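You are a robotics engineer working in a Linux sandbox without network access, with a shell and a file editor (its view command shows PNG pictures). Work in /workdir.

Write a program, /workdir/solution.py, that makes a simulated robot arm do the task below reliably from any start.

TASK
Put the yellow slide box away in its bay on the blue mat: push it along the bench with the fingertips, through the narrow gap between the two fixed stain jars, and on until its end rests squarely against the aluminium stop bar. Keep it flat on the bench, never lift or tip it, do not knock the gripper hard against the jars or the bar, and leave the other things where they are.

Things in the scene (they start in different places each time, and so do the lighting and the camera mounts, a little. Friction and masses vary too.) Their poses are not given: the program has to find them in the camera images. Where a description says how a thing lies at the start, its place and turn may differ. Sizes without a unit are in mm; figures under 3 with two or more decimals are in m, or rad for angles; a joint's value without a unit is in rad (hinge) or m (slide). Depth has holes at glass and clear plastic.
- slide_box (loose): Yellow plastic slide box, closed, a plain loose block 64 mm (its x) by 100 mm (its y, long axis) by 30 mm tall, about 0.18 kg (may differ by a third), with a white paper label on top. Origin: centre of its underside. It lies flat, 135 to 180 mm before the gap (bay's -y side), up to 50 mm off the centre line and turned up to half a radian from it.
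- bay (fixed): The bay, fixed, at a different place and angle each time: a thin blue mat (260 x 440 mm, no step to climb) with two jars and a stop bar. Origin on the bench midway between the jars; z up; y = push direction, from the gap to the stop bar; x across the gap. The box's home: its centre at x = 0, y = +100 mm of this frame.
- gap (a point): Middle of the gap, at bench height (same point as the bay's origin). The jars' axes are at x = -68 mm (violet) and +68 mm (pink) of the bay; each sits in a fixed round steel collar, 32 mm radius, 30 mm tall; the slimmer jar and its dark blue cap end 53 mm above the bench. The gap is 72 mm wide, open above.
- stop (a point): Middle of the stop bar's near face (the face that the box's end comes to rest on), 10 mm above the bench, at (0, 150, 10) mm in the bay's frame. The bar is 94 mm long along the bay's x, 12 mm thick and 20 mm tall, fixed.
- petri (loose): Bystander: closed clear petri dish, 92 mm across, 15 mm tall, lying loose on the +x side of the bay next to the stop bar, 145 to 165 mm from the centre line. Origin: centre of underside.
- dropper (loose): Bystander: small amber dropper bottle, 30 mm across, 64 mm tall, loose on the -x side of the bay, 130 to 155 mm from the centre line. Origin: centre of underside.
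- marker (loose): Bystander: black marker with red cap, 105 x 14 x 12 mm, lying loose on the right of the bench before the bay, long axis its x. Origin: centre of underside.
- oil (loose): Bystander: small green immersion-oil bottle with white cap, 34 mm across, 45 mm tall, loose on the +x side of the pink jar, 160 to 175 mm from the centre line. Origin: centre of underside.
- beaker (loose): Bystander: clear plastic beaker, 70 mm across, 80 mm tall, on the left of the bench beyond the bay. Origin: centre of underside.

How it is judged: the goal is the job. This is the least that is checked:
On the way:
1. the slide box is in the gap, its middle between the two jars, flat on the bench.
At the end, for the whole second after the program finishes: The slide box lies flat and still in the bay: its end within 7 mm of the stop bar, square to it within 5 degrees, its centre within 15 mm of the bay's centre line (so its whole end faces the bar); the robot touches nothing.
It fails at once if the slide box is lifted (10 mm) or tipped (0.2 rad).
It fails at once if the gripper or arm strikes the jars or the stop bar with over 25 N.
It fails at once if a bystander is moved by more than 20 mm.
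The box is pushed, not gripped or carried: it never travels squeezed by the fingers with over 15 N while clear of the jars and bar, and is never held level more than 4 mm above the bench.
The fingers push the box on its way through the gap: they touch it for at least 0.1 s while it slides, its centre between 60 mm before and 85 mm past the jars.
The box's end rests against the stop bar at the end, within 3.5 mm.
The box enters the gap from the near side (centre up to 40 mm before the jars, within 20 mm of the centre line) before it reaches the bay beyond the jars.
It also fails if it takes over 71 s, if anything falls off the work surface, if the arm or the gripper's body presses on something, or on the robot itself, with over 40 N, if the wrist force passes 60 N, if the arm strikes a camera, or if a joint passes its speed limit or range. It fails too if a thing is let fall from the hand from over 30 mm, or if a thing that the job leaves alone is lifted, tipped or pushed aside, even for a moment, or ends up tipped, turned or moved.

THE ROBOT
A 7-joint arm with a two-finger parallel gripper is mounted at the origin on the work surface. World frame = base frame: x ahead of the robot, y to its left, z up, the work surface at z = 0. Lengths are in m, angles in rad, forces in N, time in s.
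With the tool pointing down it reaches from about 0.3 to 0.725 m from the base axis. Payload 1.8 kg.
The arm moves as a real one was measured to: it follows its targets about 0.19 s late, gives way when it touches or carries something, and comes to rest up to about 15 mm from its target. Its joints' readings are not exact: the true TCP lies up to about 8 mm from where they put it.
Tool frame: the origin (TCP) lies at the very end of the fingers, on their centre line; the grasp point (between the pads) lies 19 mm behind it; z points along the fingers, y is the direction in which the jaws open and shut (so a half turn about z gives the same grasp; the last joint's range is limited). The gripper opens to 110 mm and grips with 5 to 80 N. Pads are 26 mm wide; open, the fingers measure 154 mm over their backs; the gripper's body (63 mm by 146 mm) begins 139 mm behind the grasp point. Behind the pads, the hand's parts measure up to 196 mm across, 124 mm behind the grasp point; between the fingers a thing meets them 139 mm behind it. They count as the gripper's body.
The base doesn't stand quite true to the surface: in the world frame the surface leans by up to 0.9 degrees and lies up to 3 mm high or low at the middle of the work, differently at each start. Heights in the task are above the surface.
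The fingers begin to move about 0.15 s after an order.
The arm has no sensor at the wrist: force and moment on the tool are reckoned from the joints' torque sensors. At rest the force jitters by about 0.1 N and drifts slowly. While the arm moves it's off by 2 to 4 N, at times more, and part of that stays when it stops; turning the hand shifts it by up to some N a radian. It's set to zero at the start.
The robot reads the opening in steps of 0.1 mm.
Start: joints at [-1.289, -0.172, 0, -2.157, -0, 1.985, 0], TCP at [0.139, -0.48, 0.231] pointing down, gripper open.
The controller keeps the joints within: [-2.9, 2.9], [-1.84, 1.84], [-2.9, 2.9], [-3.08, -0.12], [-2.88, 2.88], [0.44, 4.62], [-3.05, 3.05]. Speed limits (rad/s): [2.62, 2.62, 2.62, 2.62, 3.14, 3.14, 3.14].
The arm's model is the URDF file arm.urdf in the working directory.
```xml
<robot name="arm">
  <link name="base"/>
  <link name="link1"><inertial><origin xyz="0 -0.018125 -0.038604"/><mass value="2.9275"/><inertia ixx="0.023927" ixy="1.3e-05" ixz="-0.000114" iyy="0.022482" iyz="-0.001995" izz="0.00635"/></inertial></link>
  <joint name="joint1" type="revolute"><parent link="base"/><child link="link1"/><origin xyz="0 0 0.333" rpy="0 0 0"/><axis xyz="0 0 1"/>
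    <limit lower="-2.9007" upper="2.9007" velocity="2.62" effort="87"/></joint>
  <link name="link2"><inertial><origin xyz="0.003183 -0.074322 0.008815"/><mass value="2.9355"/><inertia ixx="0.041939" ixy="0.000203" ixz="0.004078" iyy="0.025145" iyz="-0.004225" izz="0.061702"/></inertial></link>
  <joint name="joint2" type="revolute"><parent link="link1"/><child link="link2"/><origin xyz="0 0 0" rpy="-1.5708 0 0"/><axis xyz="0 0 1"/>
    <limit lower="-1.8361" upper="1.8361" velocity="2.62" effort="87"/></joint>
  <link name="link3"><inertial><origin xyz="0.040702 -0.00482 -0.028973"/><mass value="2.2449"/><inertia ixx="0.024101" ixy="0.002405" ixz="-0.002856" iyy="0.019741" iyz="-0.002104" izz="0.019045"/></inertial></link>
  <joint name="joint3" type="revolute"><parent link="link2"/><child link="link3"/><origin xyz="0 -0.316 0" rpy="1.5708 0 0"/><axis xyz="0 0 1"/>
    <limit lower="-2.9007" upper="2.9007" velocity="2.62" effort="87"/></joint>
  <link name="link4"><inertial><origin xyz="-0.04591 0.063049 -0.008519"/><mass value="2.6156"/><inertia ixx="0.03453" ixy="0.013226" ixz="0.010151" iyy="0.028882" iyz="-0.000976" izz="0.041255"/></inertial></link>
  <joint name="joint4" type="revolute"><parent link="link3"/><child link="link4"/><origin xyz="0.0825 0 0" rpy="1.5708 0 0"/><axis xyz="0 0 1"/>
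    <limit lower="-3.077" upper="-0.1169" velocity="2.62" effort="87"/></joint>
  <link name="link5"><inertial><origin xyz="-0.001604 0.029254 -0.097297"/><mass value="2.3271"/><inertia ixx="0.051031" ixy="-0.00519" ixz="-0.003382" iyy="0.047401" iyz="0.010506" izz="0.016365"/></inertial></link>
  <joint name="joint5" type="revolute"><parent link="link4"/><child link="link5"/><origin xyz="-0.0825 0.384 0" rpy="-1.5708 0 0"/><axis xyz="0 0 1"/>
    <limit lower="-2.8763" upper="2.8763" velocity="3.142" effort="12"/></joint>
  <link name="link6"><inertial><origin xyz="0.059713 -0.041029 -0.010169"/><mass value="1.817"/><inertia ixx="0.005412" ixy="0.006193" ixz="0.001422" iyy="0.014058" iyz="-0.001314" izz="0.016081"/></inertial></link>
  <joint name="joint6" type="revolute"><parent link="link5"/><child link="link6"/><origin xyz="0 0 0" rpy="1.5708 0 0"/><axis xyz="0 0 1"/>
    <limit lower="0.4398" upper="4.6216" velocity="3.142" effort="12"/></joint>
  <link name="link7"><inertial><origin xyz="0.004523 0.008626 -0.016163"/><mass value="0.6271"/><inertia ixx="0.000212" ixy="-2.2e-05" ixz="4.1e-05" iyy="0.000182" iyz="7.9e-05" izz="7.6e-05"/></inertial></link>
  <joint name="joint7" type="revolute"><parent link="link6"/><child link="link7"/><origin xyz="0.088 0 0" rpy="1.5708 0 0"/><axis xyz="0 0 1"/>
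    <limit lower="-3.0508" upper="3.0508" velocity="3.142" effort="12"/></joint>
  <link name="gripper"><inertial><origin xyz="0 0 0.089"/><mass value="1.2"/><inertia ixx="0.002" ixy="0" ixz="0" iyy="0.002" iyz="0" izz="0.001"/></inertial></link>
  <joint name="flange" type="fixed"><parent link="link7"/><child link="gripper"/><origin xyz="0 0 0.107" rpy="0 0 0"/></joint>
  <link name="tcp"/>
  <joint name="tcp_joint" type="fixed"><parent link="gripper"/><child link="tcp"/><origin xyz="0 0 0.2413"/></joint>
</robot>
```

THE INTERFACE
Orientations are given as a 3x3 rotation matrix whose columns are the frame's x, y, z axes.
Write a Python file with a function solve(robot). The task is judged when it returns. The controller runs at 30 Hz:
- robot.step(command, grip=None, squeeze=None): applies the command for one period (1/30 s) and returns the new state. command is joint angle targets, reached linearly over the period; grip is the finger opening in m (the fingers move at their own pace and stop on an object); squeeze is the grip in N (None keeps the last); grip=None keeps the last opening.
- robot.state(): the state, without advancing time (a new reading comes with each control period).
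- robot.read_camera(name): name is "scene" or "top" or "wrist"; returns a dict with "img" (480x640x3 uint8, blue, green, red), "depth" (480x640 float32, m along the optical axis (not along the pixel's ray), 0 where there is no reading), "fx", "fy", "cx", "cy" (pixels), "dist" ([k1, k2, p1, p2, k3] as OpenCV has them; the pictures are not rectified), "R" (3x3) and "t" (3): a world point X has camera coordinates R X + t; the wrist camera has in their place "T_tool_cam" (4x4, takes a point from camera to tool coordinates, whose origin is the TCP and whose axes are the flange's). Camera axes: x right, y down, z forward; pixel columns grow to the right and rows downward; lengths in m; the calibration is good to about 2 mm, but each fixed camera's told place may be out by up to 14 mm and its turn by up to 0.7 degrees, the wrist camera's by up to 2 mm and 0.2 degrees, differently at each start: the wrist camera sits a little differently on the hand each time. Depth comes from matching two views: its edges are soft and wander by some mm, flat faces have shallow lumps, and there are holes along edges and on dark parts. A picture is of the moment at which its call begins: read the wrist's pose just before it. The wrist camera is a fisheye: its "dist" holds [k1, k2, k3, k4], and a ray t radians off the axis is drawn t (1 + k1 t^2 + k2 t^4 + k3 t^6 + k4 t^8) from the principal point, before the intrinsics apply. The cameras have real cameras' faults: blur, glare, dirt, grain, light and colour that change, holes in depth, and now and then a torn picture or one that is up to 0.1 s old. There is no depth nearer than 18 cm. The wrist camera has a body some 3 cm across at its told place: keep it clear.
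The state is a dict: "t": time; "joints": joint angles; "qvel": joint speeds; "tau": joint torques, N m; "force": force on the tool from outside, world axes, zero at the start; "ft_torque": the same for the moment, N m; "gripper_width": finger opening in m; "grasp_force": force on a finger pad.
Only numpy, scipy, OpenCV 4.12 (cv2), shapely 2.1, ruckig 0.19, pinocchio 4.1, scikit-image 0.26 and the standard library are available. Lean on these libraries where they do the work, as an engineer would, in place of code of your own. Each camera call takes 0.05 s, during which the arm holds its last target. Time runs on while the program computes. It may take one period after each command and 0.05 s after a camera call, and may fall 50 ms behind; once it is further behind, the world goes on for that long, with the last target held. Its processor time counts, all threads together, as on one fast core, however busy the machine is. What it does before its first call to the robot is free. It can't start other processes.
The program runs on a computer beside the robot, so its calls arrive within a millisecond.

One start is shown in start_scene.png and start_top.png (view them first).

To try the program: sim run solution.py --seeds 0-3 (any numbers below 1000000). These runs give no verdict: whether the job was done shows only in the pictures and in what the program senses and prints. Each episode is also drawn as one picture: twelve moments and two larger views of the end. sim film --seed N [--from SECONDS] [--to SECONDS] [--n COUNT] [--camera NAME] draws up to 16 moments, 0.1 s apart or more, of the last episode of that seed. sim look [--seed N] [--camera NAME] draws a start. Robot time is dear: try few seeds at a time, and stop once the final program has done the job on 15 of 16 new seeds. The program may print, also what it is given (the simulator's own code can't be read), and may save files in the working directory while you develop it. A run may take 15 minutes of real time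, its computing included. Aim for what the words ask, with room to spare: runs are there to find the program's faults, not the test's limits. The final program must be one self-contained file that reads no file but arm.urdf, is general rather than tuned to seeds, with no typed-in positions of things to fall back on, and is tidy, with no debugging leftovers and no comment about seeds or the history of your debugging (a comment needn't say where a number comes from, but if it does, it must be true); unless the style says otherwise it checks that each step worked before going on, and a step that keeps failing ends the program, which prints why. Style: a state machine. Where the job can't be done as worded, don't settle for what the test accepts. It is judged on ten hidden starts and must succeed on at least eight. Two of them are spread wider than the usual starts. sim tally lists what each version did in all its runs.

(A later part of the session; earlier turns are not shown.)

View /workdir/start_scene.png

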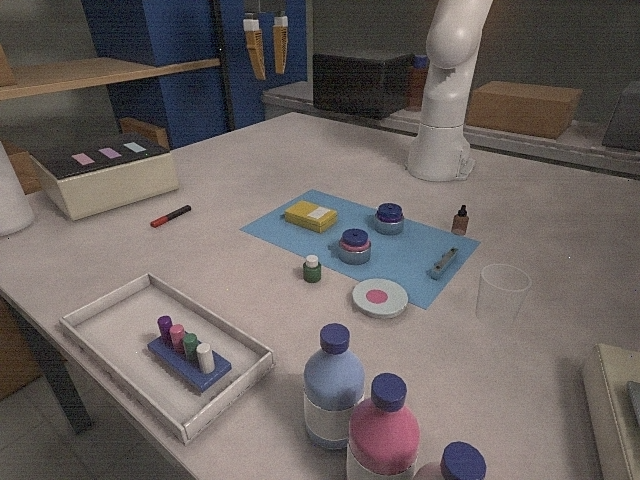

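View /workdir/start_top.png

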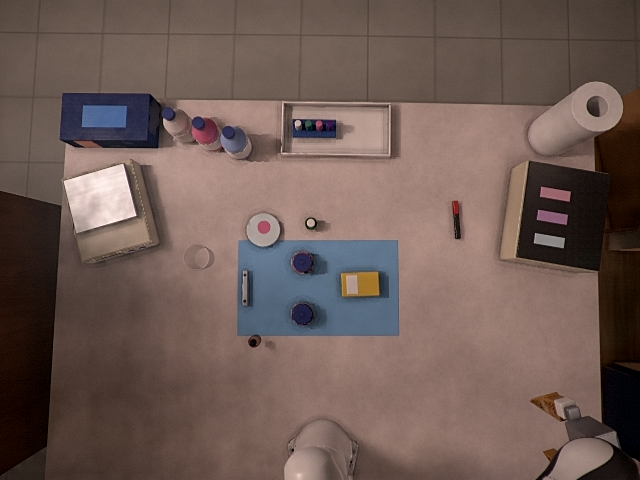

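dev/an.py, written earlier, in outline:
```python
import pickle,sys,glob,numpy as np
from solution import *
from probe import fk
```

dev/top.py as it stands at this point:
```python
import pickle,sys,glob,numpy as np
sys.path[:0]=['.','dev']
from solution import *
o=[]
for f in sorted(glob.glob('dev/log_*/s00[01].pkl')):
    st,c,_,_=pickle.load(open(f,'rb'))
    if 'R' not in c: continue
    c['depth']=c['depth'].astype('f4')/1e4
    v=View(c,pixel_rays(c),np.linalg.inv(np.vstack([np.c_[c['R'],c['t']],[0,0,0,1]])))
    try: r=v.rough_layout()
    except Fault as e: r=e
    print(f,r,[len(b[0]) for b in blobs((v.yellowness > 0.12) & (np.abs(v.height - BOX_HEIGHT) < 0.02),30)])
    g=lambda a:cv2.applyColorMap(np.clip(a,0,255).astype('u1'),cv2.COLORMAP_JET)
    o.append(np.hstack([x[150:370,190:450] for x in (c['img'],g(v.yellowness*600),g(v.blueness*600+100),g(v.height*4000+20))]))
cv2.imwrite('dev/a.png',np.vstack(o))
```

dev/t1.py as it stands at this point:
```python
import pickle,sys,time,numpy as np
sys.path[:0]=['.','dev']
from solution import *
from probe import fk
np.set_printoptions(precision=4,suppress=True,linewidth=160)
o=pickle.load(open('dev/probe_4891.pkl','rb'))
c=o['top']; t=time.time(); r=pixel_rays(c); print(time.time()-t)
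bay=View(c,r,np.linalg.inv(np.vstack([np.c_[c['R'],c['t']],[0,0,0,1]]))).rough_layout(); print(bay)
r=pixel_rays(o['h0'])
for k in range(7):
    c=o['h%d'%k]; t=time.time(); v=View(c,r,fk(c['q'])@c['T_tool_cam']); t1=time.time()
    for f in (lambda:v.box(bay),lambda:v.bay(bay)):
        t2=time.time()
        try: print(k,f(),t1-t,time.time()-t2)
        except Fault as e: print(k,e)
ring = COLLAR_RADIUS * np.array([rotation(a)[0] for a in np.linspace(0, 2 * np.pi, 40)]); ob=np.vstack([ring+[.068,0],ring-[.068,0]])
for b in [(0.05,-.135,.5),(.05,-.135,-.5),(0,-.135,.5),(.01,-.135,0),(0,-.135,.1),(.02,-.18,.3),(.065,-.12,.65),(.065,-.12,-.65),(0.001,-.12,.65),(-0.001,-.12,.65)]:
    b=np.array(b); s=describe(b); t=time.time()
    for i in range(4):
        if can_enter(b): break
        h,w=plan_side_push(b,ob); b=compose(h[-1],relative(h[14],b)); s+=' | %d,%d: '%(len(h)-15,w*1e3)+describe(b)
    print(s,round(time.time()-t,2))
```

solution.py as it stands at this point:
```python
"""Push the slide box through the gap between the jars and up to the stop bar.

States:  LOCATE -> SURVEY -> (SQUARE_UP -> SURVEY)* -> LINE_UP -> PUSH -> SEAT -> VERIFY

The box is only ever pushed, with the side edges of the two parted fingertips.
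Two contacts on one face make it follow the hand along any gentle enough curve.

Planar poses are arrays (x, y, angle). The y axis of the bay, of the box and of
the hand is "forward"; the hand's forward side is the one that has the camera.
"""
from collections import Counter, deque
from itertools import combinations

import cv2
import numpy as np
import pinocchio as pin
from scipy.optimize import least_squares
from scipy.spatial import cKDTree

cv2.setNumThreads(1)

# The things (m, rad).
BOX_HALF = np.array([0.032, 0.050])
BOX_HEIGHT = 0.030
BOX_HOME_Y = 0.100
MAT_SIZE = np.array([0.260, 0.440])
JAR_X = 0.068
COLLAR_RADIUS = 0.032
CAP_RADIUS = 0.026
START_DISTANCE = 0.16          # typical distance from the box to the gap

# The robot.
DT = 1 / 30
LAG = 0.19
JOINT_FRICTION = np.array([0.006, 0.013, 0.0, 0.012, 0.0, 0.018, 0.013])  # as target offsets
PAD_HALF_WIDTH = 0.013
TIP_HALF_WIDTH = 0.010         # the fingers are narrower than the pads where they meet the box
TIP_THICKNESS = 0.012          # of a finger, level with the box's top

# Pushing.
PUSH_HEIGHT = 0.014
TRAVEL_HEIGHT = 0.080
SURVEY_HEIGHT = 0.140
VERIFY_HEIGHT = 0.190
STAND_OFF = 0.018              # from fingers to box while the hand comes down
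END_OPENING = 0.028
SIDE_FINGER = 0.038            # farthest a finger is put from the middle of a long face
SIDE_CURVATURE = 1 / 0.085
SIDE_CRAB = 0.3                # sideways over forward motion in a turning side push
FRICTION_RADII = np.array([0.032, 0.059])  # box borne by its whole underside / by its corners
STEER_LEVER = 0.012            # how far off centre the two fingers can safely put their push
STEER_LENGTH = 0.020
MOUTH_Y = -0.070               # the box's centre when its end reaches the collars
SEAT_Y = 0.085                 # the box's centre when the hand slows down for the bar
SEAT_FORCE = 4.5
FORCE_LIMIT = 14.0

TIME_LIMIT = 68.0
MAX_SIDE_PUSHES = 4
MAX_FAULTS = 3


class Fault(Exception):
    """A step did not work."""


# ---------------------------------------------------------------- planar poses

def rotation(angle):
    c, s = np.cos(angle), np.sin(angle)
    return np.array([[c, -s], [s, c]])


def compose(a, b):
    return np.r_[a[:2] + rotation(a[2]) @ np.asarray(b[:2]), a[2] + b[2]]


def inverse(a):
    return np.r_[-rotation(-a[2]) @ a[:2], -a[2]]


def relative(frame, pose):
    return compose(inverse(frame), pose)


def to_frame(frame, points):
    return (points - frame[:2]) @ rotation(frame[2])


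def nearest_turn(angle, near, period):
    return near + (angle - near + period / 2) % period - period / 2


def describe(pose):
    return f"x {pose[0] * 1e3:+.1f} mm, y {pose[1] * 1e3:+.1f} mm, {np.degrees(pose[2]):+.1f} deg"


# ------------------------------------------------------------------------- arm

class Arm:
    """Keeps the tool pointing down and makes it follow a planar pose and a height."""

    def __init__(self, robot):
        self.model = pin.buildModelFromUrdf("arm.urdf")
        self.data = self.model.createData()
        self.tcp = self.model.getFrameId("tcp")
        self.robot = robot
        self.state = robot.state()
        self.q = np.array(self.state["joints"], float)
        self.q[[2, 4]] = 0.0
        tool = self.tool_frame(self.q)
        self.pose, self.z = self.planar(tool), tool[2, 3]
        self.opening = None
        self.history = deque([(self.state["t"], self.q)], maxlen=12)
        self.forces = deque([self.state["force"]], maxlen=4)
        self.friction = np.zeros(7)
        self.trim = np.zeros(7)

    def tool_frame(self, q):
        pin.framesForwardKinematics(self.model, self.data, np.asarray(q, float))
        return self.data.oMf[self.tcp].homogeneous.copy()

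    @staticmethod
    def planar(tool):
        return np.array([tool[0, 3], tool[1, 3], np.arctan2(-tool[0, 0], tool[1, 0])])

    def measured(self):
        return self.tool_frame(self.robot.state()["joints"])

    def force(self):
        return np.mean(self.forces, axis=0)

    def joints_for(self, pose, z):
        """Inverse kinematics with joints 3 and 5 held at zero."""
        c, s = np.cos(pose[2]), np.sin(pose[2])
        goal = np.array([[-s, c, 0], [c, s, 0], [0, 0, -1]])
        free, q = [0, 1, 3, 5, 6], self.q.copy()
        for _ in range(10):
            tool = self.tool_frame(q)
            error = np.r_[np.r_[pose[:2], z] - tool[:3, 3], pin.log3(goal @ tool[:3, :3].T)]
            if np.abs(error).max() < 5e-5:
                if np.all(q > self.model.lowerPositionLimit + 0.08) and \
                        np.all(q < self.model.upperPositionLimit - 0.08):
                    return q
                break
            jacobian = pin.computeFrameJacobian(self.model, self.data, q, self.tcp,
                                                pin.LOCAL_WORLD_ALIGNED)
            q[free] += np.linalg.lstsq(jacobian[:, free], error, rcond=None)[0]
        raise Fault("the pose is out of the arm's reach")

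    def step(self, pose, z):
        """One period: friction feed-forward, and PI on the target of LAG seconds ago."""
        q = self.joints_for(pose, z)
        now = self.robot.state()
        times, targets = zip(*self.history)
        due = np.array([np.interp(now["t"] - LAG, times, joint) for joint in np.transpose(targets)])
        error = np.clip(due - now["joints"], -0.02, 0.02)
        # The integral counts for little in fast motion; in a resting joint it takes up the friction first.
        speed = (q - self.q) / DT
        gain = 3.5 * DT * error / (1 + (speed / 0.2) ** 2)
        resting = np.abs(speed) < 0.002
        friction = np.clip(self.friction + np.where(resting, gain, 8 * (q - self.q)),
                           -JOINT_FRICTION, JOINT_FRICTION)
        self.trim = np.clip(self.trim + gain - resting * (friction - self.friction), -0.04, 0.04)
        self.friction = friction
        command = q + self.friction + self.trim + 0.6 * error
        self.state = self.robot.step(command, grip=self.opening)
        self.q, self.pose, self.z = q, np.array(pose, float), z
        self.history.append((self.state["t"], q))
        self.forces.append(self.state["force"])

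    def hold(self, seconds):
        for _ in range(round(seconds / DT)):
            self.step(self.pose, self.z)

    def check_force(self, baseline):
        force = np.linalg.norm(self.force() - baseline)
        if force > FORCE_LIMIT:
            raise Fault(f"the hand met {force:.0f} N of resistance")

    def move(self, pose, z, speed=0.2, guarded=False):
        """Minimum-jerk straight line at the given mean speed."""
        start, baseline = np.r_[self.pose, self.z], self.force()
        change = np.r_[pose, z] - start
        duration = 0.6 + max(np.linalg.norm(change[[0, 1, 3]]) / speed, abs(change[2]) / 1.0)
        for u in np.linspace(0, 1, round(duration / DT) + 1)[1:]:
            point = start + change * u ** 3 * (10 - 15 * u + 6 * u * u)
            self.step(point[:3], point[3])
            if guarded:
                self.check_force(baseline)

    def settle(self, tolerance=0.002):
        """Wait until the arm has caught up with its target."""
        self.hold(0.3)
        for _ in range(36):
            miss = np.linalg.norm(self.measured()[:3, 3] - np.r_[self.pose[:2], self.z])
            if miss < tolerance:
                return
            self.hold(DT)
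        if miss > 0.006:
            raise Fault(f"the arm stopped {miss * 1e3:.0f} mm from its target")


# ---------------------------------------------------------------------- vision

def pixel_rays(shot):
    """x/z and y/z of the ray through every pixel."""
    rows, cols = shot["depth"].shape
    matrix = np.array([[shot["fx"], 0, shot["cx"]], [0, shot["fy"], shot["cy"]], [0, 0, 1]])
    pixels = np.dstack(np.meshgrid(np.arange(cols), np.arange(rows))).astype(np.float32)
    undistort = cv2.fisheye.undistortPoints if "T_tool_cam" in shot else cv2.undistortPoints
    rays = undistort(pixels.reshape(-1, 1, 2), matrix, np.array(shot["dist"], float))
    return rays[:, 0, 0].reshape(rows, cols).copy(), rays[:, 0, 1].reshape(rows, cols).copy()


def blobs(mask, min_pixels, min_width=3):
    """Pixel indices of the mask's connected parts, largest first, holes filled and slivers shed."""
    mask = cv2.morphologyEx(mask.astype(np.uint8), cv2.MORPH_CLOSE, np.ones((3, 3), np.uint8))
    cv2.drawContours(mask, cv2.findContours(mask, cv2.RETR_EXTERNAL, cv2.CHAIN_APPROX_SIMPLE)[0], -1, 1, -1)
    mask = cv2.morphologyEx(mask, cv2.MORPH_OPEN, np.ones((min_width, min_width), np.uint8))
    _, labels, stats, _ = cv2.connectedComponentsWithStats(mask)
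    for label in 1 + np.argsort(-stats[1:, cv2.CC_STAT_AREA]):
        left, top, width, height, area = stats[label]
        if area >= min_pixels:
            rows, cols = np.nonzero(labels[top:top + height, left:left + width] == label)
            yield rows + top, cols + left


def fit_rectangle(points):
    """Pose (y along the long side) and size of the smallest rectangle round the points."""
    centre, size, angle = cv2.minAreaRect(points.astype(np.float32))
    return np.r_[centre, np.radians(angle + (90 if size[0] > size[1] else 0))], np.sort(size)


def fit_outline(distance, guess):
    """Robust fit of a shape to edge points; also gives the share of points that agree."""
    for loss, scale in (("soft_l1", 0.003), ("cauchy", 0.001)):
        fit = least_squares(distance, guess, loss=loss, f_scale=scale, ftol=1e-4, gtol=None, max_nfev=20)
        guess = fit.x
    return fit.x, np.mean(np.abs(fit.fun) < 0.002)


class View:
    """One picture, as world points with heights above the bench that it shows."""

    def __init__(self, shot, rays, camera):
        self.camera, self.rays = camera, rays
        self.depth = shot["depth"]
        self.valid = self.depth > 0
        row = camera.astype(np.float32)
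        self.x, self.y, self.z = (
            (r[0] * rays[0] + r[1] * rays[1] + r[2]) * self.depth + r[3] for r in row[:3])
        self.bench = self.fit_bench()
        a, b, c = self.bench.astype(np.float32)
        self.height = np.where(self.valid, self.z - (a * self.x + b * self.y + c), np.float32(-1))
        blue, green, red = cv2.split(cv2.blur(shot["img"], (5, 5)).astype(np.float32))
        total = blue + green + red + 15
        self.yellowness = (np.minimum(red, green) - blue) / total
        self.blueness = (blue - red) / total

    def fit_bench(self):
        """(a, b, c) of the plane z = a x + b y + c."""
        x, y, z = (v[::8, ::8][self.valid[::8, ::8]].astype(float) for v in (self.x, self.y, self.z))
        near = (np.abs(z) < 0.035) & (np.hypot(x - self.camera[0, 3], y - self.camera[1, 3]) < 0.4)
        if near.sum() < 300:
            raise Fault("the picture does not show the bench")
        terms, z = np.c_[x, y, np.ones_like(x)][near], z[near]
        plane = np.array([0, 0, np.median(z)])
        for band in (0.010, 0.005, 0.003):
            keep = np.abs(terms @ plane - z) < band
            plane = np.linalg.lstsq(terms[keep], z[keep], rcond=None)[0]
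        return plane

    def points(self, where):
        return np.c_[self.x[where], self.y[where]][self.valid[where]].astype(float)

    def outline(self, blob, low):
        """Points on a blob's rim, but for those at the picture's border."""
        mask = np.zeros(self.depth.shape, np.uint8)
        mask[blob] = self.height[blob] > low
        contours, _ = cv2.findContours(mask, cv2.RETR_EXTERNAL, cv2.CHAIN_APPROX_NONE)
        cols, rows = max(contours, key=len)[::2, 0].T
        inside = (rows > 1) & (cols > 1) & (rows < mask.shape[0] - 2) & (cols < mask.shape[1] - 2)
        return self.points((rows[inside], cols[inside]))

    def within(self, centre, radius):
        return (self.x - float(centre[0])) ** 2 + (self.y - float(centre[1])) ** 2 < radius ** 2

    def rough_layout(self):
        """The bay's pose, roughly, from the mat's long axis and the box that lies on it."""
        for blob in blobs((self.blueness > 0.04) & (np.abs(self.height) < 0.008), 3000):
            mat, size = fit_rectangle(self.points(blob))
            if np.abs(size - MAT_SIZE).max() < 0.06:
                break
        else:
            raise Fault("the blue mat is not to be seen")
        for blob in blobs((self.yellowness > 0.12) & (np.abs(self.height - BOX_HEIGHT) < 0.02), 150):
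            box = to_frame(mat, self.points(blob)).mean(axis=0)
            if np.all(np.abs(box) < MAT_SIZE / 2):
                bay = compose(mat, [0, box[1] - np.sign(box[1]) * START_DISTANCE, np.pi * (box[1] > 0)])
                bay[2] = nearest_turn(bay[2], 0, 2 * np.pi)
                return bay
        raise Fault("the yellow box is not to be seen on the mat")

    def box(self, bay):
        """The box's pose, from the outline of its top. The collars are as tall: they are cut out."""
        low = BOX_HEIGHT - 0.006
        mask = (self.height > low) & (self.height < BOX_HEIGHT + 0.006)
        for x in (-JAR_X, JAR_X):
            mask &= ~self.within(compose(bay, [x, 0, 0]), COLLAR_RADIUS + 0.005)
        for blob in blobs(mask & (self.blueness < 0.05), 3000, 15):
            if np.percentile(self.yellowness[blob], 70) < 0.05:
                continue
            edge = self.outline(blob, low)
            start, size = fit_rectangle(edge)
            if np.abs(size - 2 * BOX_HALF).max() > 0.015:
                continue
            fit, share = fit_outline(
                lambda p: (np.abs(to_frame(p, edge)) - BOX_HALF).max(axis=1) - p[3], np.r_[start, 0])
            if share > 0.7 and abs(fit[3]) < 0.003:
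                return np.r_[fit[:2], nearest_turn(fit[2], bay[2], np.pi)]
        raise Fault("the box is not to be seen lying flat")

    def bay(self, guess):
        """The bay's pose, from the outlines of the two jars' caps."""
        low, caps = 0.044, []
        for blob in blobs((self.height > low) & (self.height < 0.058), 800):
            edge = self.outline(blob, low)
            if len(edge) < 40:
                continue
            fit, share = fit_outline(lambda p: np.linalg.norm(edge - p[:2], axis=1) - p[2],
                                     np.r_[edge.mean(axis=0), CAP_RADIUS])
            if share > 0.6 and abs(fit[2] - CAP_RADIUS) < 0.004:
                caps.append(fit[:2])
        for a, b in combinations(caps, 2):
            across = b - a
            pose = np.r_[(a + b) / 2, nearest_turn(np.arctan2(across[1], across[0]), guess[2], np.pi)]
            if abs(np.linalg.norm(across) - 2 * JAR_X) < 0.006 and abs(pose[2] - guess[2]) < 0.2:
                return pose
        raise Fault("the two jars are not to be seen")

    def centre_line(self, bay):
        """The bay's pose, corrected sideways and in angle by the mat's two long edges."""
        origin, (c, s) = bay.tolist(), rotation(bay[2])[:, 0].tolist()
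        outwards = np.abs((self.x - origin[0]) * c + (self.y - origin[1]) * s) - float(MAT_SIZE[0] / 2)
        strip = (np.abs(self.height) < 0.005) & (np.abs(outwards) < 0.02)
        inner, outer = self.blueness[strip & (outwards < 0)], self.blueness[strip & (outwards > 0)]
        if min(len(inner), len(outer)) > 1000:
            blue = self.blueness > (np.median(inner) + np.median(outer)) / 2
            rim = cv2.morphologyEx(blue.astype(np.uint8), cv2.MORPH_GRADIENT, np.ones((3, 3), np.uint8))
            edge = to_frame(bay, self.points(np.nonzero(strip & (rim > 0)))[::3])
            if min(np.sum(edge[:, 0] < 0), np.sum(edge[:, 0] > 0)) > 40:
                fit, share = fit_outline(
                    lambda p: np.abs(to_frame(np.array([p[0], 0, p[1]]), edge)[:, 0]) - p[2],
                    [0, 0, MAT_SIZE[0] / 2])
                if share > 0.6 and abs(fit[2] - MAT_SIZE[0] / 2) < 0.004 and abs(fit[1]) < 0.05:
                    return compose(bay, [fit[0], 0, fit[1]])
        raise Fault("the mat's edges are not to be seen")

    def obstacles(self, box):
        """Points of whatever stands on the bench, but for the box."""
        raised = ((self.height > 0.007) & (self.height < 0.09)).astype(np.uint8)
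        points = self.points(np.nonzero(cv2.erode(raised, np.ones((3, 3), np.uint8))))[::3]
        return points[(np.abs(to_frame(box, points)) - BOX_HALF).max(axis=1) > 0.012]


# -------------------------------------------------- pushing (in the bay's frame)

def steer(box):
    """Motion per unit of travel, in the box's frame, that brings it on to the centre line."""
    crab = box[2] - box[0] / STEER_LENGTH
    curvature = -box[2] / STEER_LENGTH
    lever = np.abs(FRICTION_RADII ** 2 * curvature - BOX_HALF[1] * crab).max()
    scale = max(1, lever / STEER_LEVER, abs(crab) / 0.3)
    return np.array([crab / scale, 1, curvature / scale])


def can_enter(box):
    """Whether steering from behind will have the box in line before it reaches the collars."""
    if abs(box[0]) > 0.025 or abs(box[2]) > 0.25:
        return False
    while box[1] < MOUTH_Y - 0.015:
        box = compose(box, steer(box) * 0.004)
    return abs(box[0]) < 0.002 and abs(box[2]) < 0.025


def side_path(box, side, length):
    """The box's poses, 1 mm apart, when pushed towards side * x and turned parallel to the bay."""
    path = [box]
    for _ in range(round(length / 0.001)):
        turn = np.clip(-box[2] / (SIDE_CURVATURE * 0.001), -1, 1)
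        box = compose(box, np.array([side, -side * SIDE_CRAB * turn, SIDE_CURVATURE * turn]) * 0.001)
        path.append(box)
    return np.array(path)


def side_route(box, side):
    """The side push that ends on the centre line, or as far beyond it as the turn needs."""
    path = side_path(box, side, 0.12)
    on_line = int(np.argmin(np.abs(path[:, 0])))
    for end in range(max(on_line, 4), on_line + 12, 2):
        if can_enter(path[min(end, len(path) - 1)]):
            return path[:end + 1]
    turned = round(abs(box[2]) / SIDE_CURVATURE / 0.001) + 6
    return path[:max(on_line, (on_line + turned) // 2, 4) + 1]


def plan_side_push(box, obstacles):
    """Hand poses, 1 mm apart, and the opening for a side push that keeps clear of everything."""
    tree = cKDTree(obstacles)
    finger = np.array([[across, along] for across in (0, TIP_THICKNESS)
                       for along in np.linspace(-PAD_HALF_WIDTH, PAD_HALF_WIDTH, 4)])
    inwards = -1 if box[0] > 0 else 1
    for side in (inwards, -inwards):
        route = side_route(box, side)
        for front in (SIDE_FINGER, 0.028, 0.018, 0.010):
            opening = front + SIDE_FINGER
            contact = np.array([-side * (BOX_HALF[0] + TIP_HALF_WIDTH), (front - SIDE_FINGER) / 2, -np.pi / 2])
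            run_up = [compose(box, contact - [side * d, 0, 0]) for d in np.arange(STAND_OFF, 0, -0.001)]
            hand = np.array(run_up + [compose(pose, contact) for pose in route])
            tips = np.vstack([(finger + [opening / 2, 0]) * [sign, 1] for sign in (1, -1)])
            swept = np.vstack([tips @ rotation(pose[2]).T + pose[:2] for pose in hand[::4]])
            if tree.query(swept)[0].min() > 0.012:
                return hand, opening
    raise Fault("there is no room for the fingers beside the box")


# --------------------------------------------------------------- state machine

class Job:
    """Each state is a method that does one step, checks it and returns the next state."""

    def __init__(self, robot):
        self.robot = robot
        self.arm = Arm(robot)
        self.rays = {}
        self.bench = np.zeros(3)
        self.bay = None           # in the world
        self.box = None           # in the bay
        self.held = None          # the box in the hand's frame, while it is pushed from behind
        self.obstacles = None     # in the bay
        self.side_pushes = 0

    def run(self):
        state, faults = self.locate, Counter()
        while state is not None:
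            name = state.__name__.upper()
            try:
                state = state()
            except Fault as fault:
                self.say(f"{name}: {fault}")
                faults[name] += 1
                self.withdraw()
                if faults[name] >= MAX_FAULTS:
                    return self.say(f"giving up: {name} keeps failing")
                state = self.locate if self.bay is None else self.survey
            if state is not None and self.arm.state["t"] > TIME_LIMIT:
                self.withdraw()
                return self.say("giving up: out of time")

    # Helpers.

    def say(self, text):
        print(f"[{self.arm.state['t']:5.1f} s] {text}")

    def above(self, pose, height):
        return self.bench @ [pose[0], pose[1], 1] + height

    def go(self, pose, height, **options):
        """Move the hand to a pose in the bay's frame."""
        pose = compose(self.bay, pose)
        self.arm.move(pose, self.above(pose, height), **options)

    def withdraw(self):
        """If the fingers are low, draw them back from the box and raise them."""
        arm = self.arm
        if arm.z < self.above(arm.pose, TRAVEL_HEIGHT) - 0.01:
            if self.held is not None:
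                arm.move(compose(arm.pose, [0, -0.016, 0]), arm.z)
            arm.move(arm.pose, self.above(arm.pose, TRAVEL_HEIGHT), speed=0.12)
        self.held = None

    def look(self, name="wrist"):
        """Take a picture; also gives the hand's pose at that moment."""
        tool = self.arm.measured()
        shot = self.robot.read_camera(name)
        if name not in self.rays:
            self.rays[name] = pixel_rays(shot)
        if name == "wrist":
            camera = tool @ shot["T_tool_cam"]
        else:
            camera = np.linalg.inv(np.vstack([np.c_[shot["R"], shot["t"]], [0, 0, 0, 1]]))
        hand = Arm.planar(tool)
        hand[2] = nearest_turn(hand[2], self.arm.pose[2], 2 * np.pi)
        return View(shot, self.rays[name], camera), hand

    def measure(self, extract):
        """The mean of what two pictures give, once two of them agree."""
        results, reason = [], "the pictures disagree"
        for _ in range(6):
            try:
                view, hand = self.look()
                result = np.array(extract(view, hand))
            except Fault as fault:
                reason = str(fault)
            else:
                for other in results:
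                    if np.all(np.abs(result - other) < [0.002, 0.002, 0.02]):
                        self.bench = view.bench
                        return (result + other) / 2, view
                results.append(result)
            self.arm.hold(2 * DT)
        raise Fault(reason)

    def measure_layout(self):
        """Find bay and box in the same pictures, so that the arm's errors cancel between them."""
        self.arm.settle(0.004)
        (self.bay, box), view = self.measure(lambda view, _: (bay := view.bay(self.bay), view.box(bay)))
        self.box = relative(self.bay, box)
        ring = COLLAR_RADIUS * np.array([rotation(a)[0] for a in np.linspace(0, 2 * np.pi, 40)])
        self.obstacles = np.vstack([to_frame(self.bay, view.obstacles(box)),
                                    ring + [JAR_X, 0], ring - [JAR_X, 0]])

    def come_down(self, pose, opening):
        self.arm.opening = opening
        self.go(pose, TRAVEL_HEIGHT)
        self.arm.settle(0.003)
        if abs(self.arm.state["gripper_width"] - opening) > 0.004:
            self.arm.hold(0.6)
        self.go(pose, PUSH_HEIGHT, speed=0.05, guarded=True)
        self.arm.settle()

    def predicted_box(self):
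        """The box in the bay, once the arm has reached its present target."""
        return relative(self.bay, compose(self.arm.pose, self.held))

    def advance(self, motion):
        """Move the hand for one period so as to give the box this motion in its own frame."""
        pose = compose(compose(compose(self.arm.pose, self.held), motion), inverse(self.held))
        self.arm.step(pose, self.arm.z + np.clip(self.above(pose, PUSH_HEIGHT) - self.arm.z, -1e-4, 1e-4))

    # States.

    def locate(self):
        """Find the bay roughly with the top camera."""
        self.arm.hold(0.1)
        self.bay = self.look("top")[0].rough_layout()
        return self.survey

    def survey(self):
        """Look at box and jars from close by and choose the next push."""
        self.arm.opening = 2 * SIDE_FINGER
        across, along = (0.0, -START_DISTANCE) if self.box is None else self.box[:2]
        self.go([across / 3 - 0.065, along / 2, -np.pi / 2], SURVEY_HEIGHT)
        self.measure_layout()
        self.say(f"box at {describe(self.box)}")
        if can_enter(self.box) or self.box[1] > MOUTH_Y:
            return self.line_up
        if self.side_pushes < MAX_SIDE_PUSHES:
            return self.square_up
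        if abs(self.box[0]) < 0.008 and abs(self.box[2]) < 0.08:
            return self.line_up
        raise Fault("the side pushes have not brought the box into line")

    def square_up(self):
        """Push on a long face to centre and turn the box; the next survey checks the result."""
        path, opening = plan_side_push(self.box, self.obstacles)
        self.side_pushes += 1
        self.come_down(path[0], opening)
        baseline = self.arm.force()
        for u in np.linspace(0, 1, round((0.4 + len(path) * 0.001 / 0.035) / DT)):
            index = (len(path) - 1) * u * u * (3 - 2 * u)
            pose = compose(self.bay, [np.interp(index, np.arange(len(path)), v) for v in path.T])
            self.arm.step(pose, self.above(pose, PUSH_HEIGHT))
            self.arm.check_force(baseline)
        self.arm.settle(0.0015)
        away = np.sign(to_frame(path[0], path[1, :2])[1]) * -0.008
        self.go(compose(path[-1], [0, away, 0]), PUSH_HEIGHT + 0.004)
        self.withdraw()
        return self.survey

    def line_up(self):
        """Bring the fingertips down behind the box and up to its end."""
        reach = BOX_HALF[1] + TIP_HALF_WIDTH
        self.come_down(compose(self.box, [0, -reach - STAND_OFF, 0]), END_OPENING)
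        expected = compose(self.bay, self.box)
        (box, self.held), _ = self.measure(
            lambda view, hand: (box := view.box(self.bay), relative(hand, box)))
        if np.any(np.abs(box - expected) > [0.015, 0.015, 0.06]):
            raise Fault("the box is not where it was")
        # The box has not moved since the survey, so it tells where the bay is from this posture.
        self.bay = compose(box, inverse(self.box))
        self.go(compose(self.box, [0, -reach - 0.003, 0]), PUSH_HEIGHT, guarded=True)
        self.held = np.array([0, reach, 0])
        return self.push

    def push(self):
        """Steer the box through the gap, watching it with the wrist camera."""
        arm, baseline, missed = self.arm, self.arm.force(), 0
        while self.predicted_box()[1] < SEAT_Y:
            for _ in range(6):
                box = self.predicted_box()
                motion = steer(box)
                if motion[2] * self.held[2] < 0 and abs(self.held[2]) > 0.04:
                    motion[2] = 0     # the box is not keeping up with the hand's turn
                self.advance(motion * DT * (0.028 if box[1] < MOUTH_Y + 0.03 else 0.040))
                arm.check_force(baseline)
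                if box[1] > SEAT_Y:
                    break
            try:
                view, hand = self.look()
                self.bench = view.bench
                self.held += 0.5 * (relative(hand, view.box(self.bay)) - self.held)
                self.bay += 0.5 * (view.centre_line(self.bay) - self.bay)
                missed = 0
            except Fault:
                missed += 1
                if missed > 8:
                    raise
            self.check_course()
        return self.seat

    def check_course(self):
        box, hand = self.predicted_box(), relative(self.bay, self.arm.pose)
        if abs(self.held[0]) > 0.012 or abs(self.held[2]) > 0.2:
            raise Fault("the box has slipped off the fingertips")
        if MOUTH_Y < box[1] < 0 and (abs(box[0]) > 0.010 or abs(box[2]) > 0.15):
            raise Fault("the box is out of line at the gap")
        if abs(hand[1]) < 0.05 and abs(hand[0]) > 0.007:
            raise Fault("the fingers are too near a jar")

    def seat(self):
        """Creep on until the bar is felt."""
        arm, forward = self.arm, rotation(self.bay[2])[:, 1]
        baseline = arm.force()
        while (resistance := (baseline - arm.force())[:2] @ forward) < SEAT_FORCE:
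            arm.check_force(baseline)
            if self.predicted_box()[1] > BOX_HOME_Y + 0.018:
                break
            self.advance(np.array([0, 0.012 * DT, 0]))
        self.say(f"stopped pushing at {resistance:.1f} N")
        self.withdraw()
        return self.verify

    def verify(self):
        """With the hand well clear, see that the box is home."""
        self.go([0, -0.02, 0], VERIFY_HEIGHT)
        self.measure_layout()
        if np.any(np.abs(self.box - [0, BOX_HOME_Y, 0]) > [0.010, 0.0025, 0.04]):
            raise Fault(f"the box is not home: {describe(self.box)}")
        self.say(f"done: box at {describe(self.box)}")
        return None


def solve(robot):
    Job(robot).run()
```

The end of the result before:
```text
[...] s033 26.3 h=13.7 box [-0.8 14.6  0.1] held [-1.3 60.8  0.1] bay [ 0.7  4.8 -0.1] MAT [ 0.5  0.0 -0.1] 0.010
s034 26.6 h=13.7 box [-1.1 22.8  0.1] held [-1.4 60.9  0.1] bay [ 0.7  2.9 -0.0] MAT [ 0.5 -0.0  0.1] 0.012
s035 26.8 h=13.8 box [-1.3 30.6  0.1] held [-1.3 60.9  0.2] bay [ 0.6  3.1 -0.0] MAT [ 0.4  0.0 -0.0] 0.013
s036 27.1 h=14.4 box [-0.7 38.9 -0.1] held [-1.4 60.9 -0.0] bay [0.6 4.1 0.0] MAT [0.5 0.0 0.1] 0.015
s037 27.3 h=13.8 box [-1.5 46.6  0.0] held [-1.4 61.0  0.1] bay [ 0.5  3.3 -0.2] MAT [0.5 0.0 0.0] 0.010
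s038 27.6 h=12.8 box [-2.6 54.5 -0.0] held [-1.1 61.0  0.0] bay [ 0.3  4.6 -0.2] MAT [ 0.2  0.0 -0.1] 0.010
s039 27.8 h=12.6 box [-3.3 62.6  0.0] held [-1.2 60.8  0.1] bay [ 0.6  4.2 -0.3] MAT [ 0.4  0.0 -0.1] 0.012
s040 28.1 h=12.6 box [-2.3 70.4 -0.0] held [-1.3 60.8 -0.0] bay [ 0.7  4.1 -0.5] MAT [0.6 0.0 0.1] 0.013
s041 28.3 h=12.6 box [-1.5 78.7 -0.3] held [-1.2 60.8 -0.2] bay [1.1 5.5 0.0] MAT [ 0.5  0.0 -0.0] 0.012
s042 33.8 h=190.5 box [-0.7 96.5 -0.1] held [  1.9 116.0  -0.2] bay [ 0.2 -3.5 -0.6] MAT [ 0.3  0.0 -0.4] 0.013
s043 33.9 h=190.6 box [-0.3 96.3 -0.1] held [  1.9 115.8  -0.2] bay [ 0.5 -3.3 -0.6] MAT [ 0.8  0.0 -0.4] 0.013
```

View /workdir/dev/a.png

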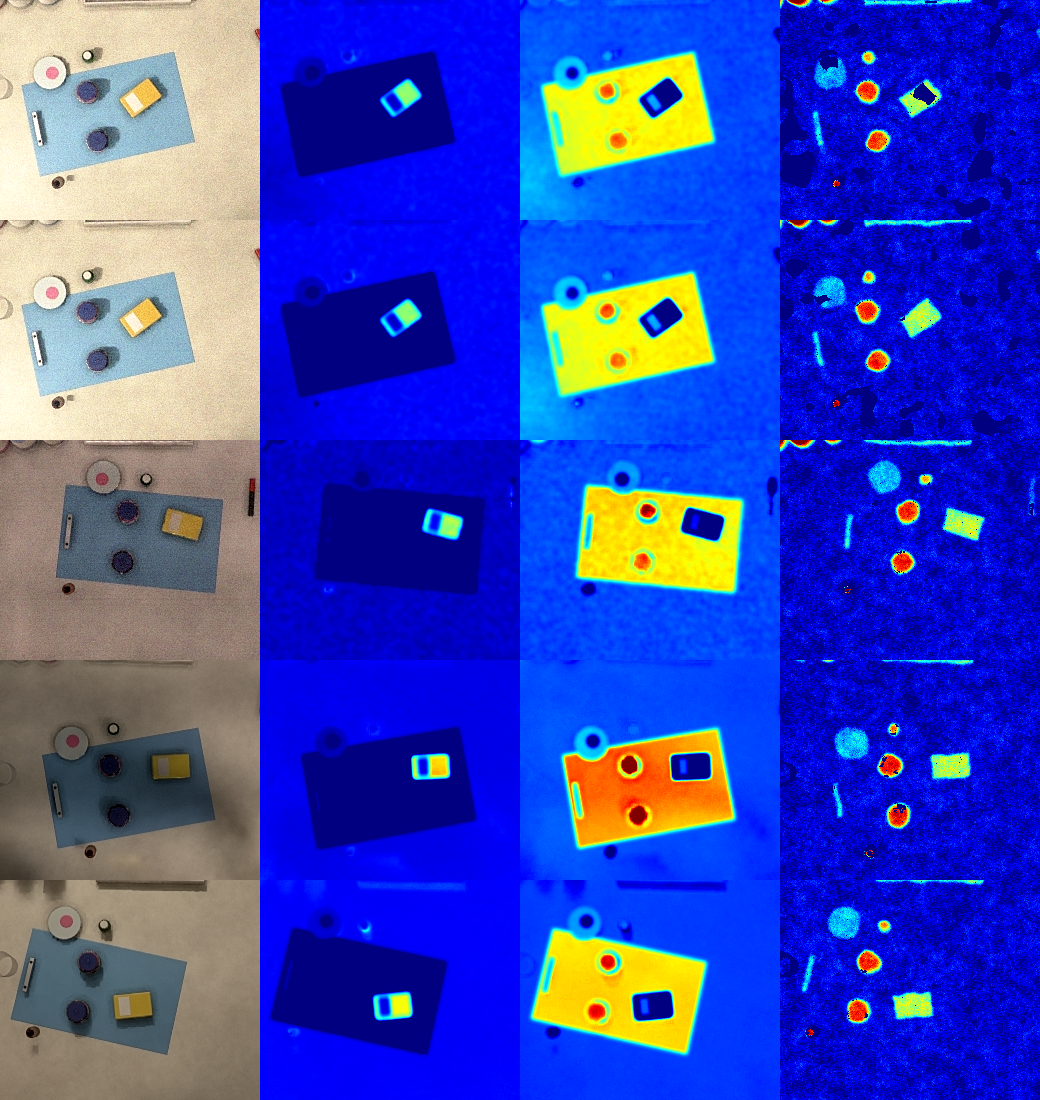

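```bash
cd /workdir; cat > dev/w.py <<'E'
import sys,glob; sys.argv=['','1']; sys.path[:0]=['dev']
from an import *
o=[]
for d in sorted(glob.glob('dev/log_*')):
    S=list(shots(d)); row=[]
    for f,st,c,bay,T,v in (S[0],S[len(S)//2],S[-1]):
        h=cv2.applyColorMap(np.clip(v.height*4000+30,0,255).astype('u1'),cv2.COLORMAP_JET); h[~v.valid]=0
        row+=[cv2.resize(x[:320,80:560],(300,200),interpolation=cv2.INTER_AREA) for x in (c['img'],h)]
    o.append(np.hstack(row))
cv2.imwrite('dev/a.png',np.vstack(o))
E
python dev/w.py
```

View /workdir/dev/a.png

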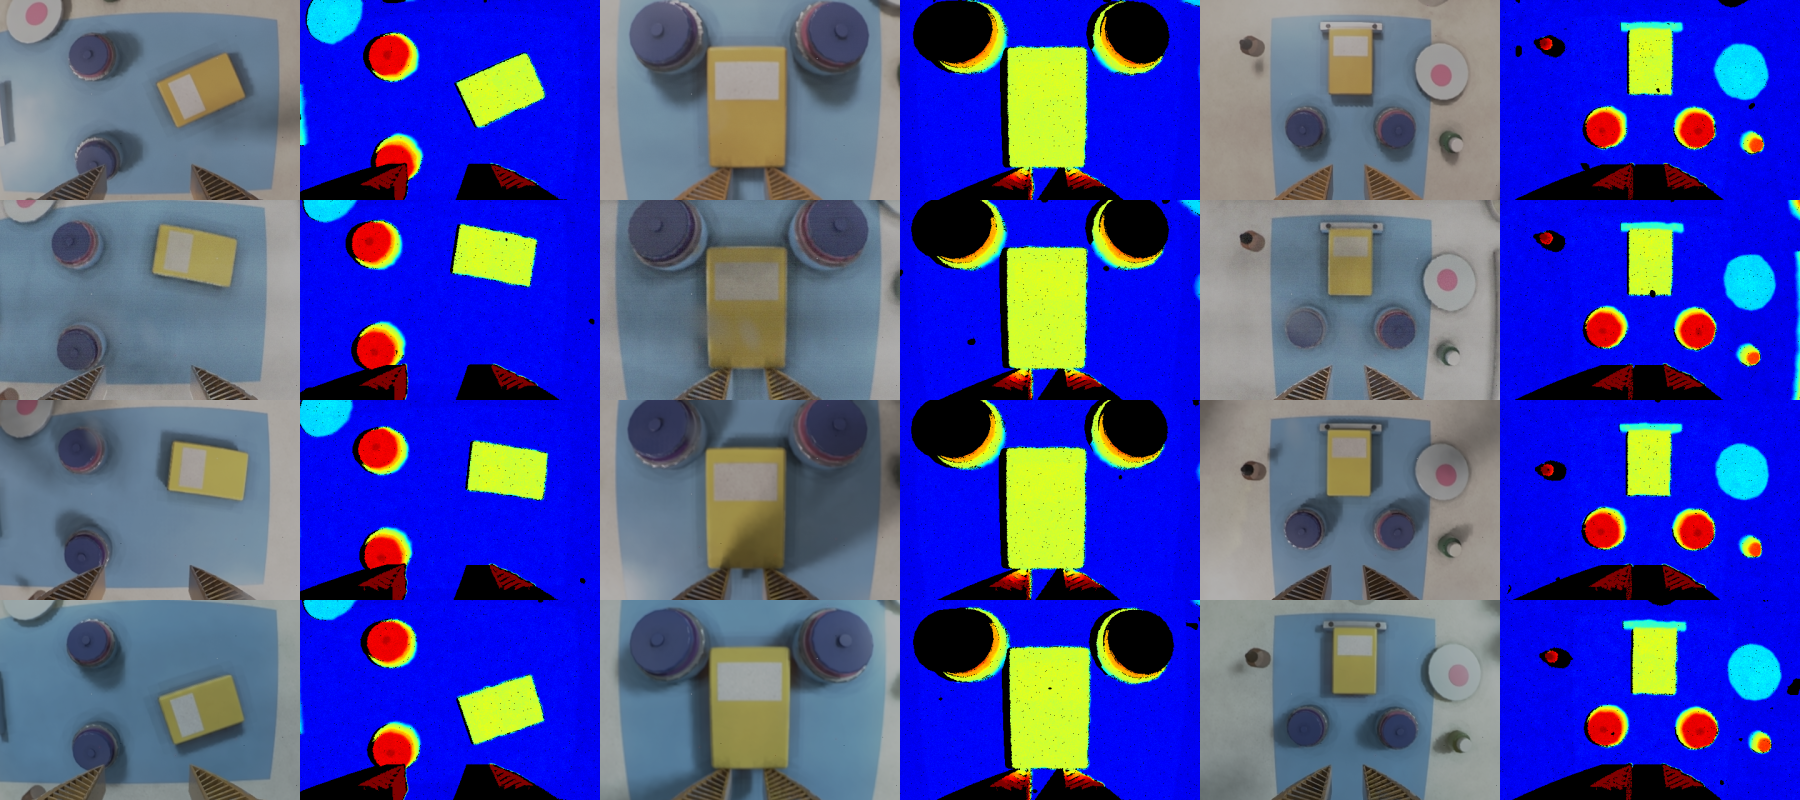

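```bash
cd /workdir; python - <<'E'
s=open('solution.py').read()
def rep(a,b):
    global s
    assert s.count(a)==1,(a,s.count(a)); s=s.replace(a,b)
rep("TIP_HALF_WIDTH = 0.010         # the fingers are narrower than the pads where they meet the box\n","")
s=s.replace("TIP_HALF_WIDTH","PAD_HALF_WIDTH")
rep("SURVEY_HEIGHT = 0.140\nVERIFY_HEIGHT = 0.190\n","SURVEY_HEIGHT = 0.180\nSURVEY_OFFSET = 0.067          # from the hand to the middle of the view that the fingers leave free\n")
rep("STAND_OFF = 0.018              # from fingers to box while the hand comes down\n","STAND_OFF = 0.016              # from fingers to box while the hand comes down\nBACK_OFF = 0.014               # and before it goes up again\n")
a=s.index("    def rough_layout"); b=s.index("    def box(self, bay)")
s=s[:a]+'''    def on_plane(self, where, height):
        """Where these pixels' rays meet a level above the bench; needs no depth readings."""
        x, y = self.rays[0][where], self.rays[1][where]
        rays, eye = np.c_[x, y, np.ones_like(x)] @ self.camera[:3, :3].T, self.camera[:3, 3]
        normal = np.r_[-self.bench[:2], 1]
        reach = (self.bench[2] + height - eye @ normal) / (rays @ normal)
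        return eye[:2] + rays[:, :2] * reach[:, None]

    def rough_layout(self):
        """The bay's pose, roughly, from the mat's long axis and the box that lies on it."""
        bench = np.abs(self.height) < 0.008
        low = ~self.valid | (np.abs(self.height) < 0.06)
        blue = low & (self.blueness > np.median(self.blueness[bench]) + 0.09)
        yellow = low & (self.yellowness > np.median(self.yellowness[bench]) + 0.07)
        for blob in blobs(blue, 3000):
            mat, size = fit_rectangle(self.on_plane(blob, 0))
            if np.abs(size - MAT_SIZE).max() < 0.06:
                break
        else:
            raise Fault("the blue mat is not to be seen")
        for blob in blobs(yellow, 150):
            box = to_frame(mat, self.on_plane(blob, BOX_HEIGHT)).mean(axis=0)
            if np.all(np.abs(box) < MAT_SIZE / 2):
                bay = compose(mat, [0, box[1] - np.sign(box[1]) * START_DISTANCE, np.pi * (box[1] > 0)])
                bay[2] = nearest_turn(bay[2], 0, 2 * np.pi)
                return bay
        raise Fault("the yellow box is not to be seen on the mat")

'''+s[b:]
rep('''    while box[1] < MOUTH_Y - 0.015:''','''    while box[1] < MOUTH_Y - 0.005:''')
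rep('''abs(box[0]) < 0.002 and abs(box[2]) < 0.025''','''abs(box[0]) < 0.0025 and abs(box[2]) < 0.03''')
rep('''        self.side_pushes = 0
''','''        self.retreat = None       # in the world: the way back from the box, during a push
        self.side_pushes = 0
        self.faults = Counter()
''')
rep("state, faults = self.locate, Counter()","state = self.locate")
rep("                faults[name] += 1","                self.faults[name] += 1")
rep("if faults[name] >=","if self.faults[name] >=")
a=s.index("    def withdraw"); b=s.index("    def look(")
s=s[:a]+'''    def withdraw(self):
        """Draw the fingers back from the box, if they are at it, and raise them, if they are low."""
        arm = self.arm
        if self.retreat is not None:
            arm.move(arm.pose + np.r_[self.retreat * BACK_OFF, 0], arm.z)
            arm.hold(0.5)
            self.retreat = None
        if arm.z < self.above(arm.pose, TRAVEL_HEIGHT) - 0.01:
            arm.move(arm.pose, self.above(arm.pose, TRAVEL_HEIGHT), speed=0.1)

'''+s[b:]
rep('''                view, hand = self.look()
                result = np.array(extract(view, hand))''','''                view, _ = self.look()
                result = np.array(extract(view))''')
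rep("lambda view, _: (bay :=","lambda view: (bay :=")
rep('''        across, along = (0.0, -START_DISTANCE) if self.box is None else self.box[:2]
        self.go([across / 3 - 0.065, along / 2, -np.pi / 2], SURVEY_HEIGHT)
''','''        along = -START_DISTANCE if self.box is None else self.box[1]
        self.go([-SURVEY_OFFSET, along / 2, -np.pi / 2], SURVEY_HEIGHT + 0.03 * self.faults["SURVEY"])
''')
rep('''        if can_enter(self.box) or self.box[1] > MOUTH_Y:
            return self.line_up
        if self.side_pushes < MAX_SIDE_PUSHES:
            return self.square_up
        if abs(self.box[0]) < 0.008 and abs(self.box[2]) < 0.08:
            return self.line_up
''','''        nearly = abs(self.box[0]) < 0.007 and abs(self.box[2]) < 0.07
        if can_enter(self.box) or self.box[1] > MOUTH_Y or (nearly and self.side_pushes >= 2):
            return self.line_up
        if self.side_pushes < MAX_SIDE_PUSHES:
            return self.square_up
''')
rep('''        baseline = self.arm.force()
        for u in''','''        self.retreat = rotation(self.bay[2]) @ (path[0, :2] - path[1, :2]) / PATH_STEP
        baseline = self.arm.force()
        for u in''')
rep('''        self.arm.settle(0.0015)
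        away = np.sign(to_frame(path[0], path[1, :2])[1]) * -0.008
        self.go(compose(path[-1], [0, away, 0]), PUSH_HEIGHT + 0.004)
''','''        self.arm.settle()
''')
rep('''        (box, self.held), _ = self.measure(
            lambda view, hand: (box := view.box(self.bay), relative(hand, box)))
''','''        box, _ = self.measure(lambda view: view.box(self.bay))
''')
rep('''        self.go(compose(self.box, [0, -reach - 0.003, 0]), PUSH_HEIGHT, guarded=True)
''','''        self.retreat = -rotation(self.bay[2])[:, 1]
        self.go(compose(self.box, [0, -reach - 0.002, 0]), PUSH_HEIGHT, speed=0.04, guarded=True)
''')
a=s.index("        arm, forward = self.arm"); b=s.index("        self.say(f\"stopped")
s=s[:a]+'''        arm, baseline = self.arm, self.arm.force()
        while True:
            arm.check_force(baseline)
            resistance = (arm.force() - baseline)[:2] @ self.retreat
            beyond = self.predicted_box()[1] - BOX_HOME_Y
            if (beyond > 0 and resistance > SEAT_FORCE) or beyond > SEAT_OVERRUN:
                break
            self.advance(np.array([0, SEAT_SPEED * DT, 0]))
'''+s[b:]
rep("SEAT_FORCE = 4.5\n","SEAT_FORCE = 4.5\nSEAT_OVERRUN = 0.018           # the most that the hand's target may run past the box's home\nSIDE_SPEED, STEER_SPEED, GAP_SPEED, SEAT_SPEED = 0.035, 0.028, 0.040, 0.012\nPATH_STEP = 0.001\n")
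rep("(0.028 if box[1] < MOUTH_Y + 0.03 else 0.040)","(STEER_SPEED if box[1] < MOUTH_Y + 0.03 else GAP_SPEED)")
rep("len(path) * 0.001 / 0.035","len(path) * PATH_STEP / SIDE_SPEED")
rep("round(length / 0.001)","round(length / PATH_STEP)")
rep("(SIDE_CURVATURE * 0.001)","(SIDE_CURVATURE * PATH_STEP)")
rep("turn]) * 0.001)","turn]) * PATH_STEP)")
rep("SIDE_CURVATURE / 0.001","SIDE_CURVATURE / PATH_STEP")
rep("np.arange(STAND_OFF, 0, -0.001)","np.arange(STAND_OFF, 0, -PATH_STEP)")
s=s.replace("1 mm apart","a step apart")
rep("self.go([0, -0.02, 0], VERIFY_HEIGHT)","self.go([0, -0.02, 0], SURVEY_HEIGHT)")
open('solution.py','w').write(s)
E
python dev/top.py; sed -i 's/h\[14\]/h[16]/' dev/t1.py; python dev/t1.py | tail -10
python - <<'E'
import sys; sys.path[:0]=['/workdir']
import os; os.chdir('/workdir')
from solution import *
class R:
    def state(s): return dict(t=0,joints=[-1.289,-.172,0,-2.157,0,1.985,0],force=np.zeros(3))
for z in (.014,.08,.24):
  a=Arm(R()); 
  for u in np.linspace(0,1,50): a.q=a.joints_for(a.pose*(1-u)+u*np.array([.5,0,-1.57]),a.z*(1-u)+u*z)
  q0=a.q
  for d in (1,-1):
    a.q=q0; x=.5
    try:
        while True: a.q=a.joints_for([x,0,-1.57],z); x+=d*.005
    except Fault: print(z,round(x,3))
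# planner over a wide spread of starts
rng=np.random.default_rng(0); ring = COLLAR_RADIUS * np.array([rotation(a)[0] for a in np.linspace(0, 2 * np.pi, 40)])
ob=np.vstack([ring+[.068,0],ring-[.068,0],ring*17/32+[.155,-.03]]); C=Counter()
for k in range(400):
    b=b0=rng.uniform([-.07,-.2,-.7],[.07,-.12,.7]); n=0
    try:
        while not(can_enter(b) or b[1]>MOUTH_Y or (n>=2 and abs(b[0])<.007 and abs(b[2])<.07)) and n<5:
            h,w=plan_side_push(b,ob); b=compose(h[-1],relative(h[16],b))+rng.normal(0,[.003,.002,.02]); n+=1
    except Fault: n='noroom'; print(describe(b0),describe(b))
    C[n]+=1
print(C)
E
```

```text
dev/log_16522/s000.pkl [0.48515979 0.11786404 0.1890996 ] [141, 78]
dev/log_16522/s001.pkl [0.48541741 0.11764997 0.18971827] [463, 64]
dev/log_24605/s000.pkl [ 0.52377839  0.01834805 -0.08219887] [493, 116]
dev/log_34251/s000.pkl [0.42782713 0.02849712 0.19838536] [892]
dev/log_6009/s000.pkl [ 0.48850585  0.15854173 -0.18563951] [683]
x +50.0 mm, y -135.0 mm, +28.6 deg | 57,76: x +0.0 mm, y -157.9 mm, +0.0 deg 0.01
x +50.0 mm, y -135.0 mm, -28.6 deg | 57,76: x +0.0 mm, y -112.1 mm, +0.0 deg 0.01
x +0.0 mm, y -135.0 mm, +28.6 deg | 26,76: x +19.8 mm, y -119.8 mm, +12.5 deg 0.01
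x +10.0 mm, y -135.0 mm, +0.0 deg 0.0
x +0.0 mm, y -135.0 mm, +5.7 deg 0.0
x +20.0 mm, y -180.0 mm, +17.2 deg | 24,76: x -0.4 mm, y -190.3 mm, +2.4 deg 0.01
x +65.0 mm, y -120.0 mm, +37.2 deg | 76,66: x +0.2 mm, y -153.0 mm, +0.0 deg 0.02
x +65.0 mm, y -120.0 mm, -37.2 deg | 76,66: x +0.2 mm, y -87.0 mm, +0.0 deg 0.02
x +1.0 mm, y -120.0 mm, +37.2 deg | 33,76: x -22.2 mm, y -142.3 mm, +16.3 deg | 26,76: x +0.4 mm, y -131.6 mm, +0.2 deg 0.02
x -1.0 mm, y -120.0 mm, +37.2 deg | 33,76: x +22.2 mm, y -97.7 mm, +16.3 deg | 26,55: x -0.4 mm, y -108.4 mm, +0.2 deg 0.02
0.014 0.81
0.014 0.31
0.08 0.805
0.08 0.29
0.24 0.765
0.24 0.075
Counter({1: 330, 2: 36, 0: 32, 3: 2})
```

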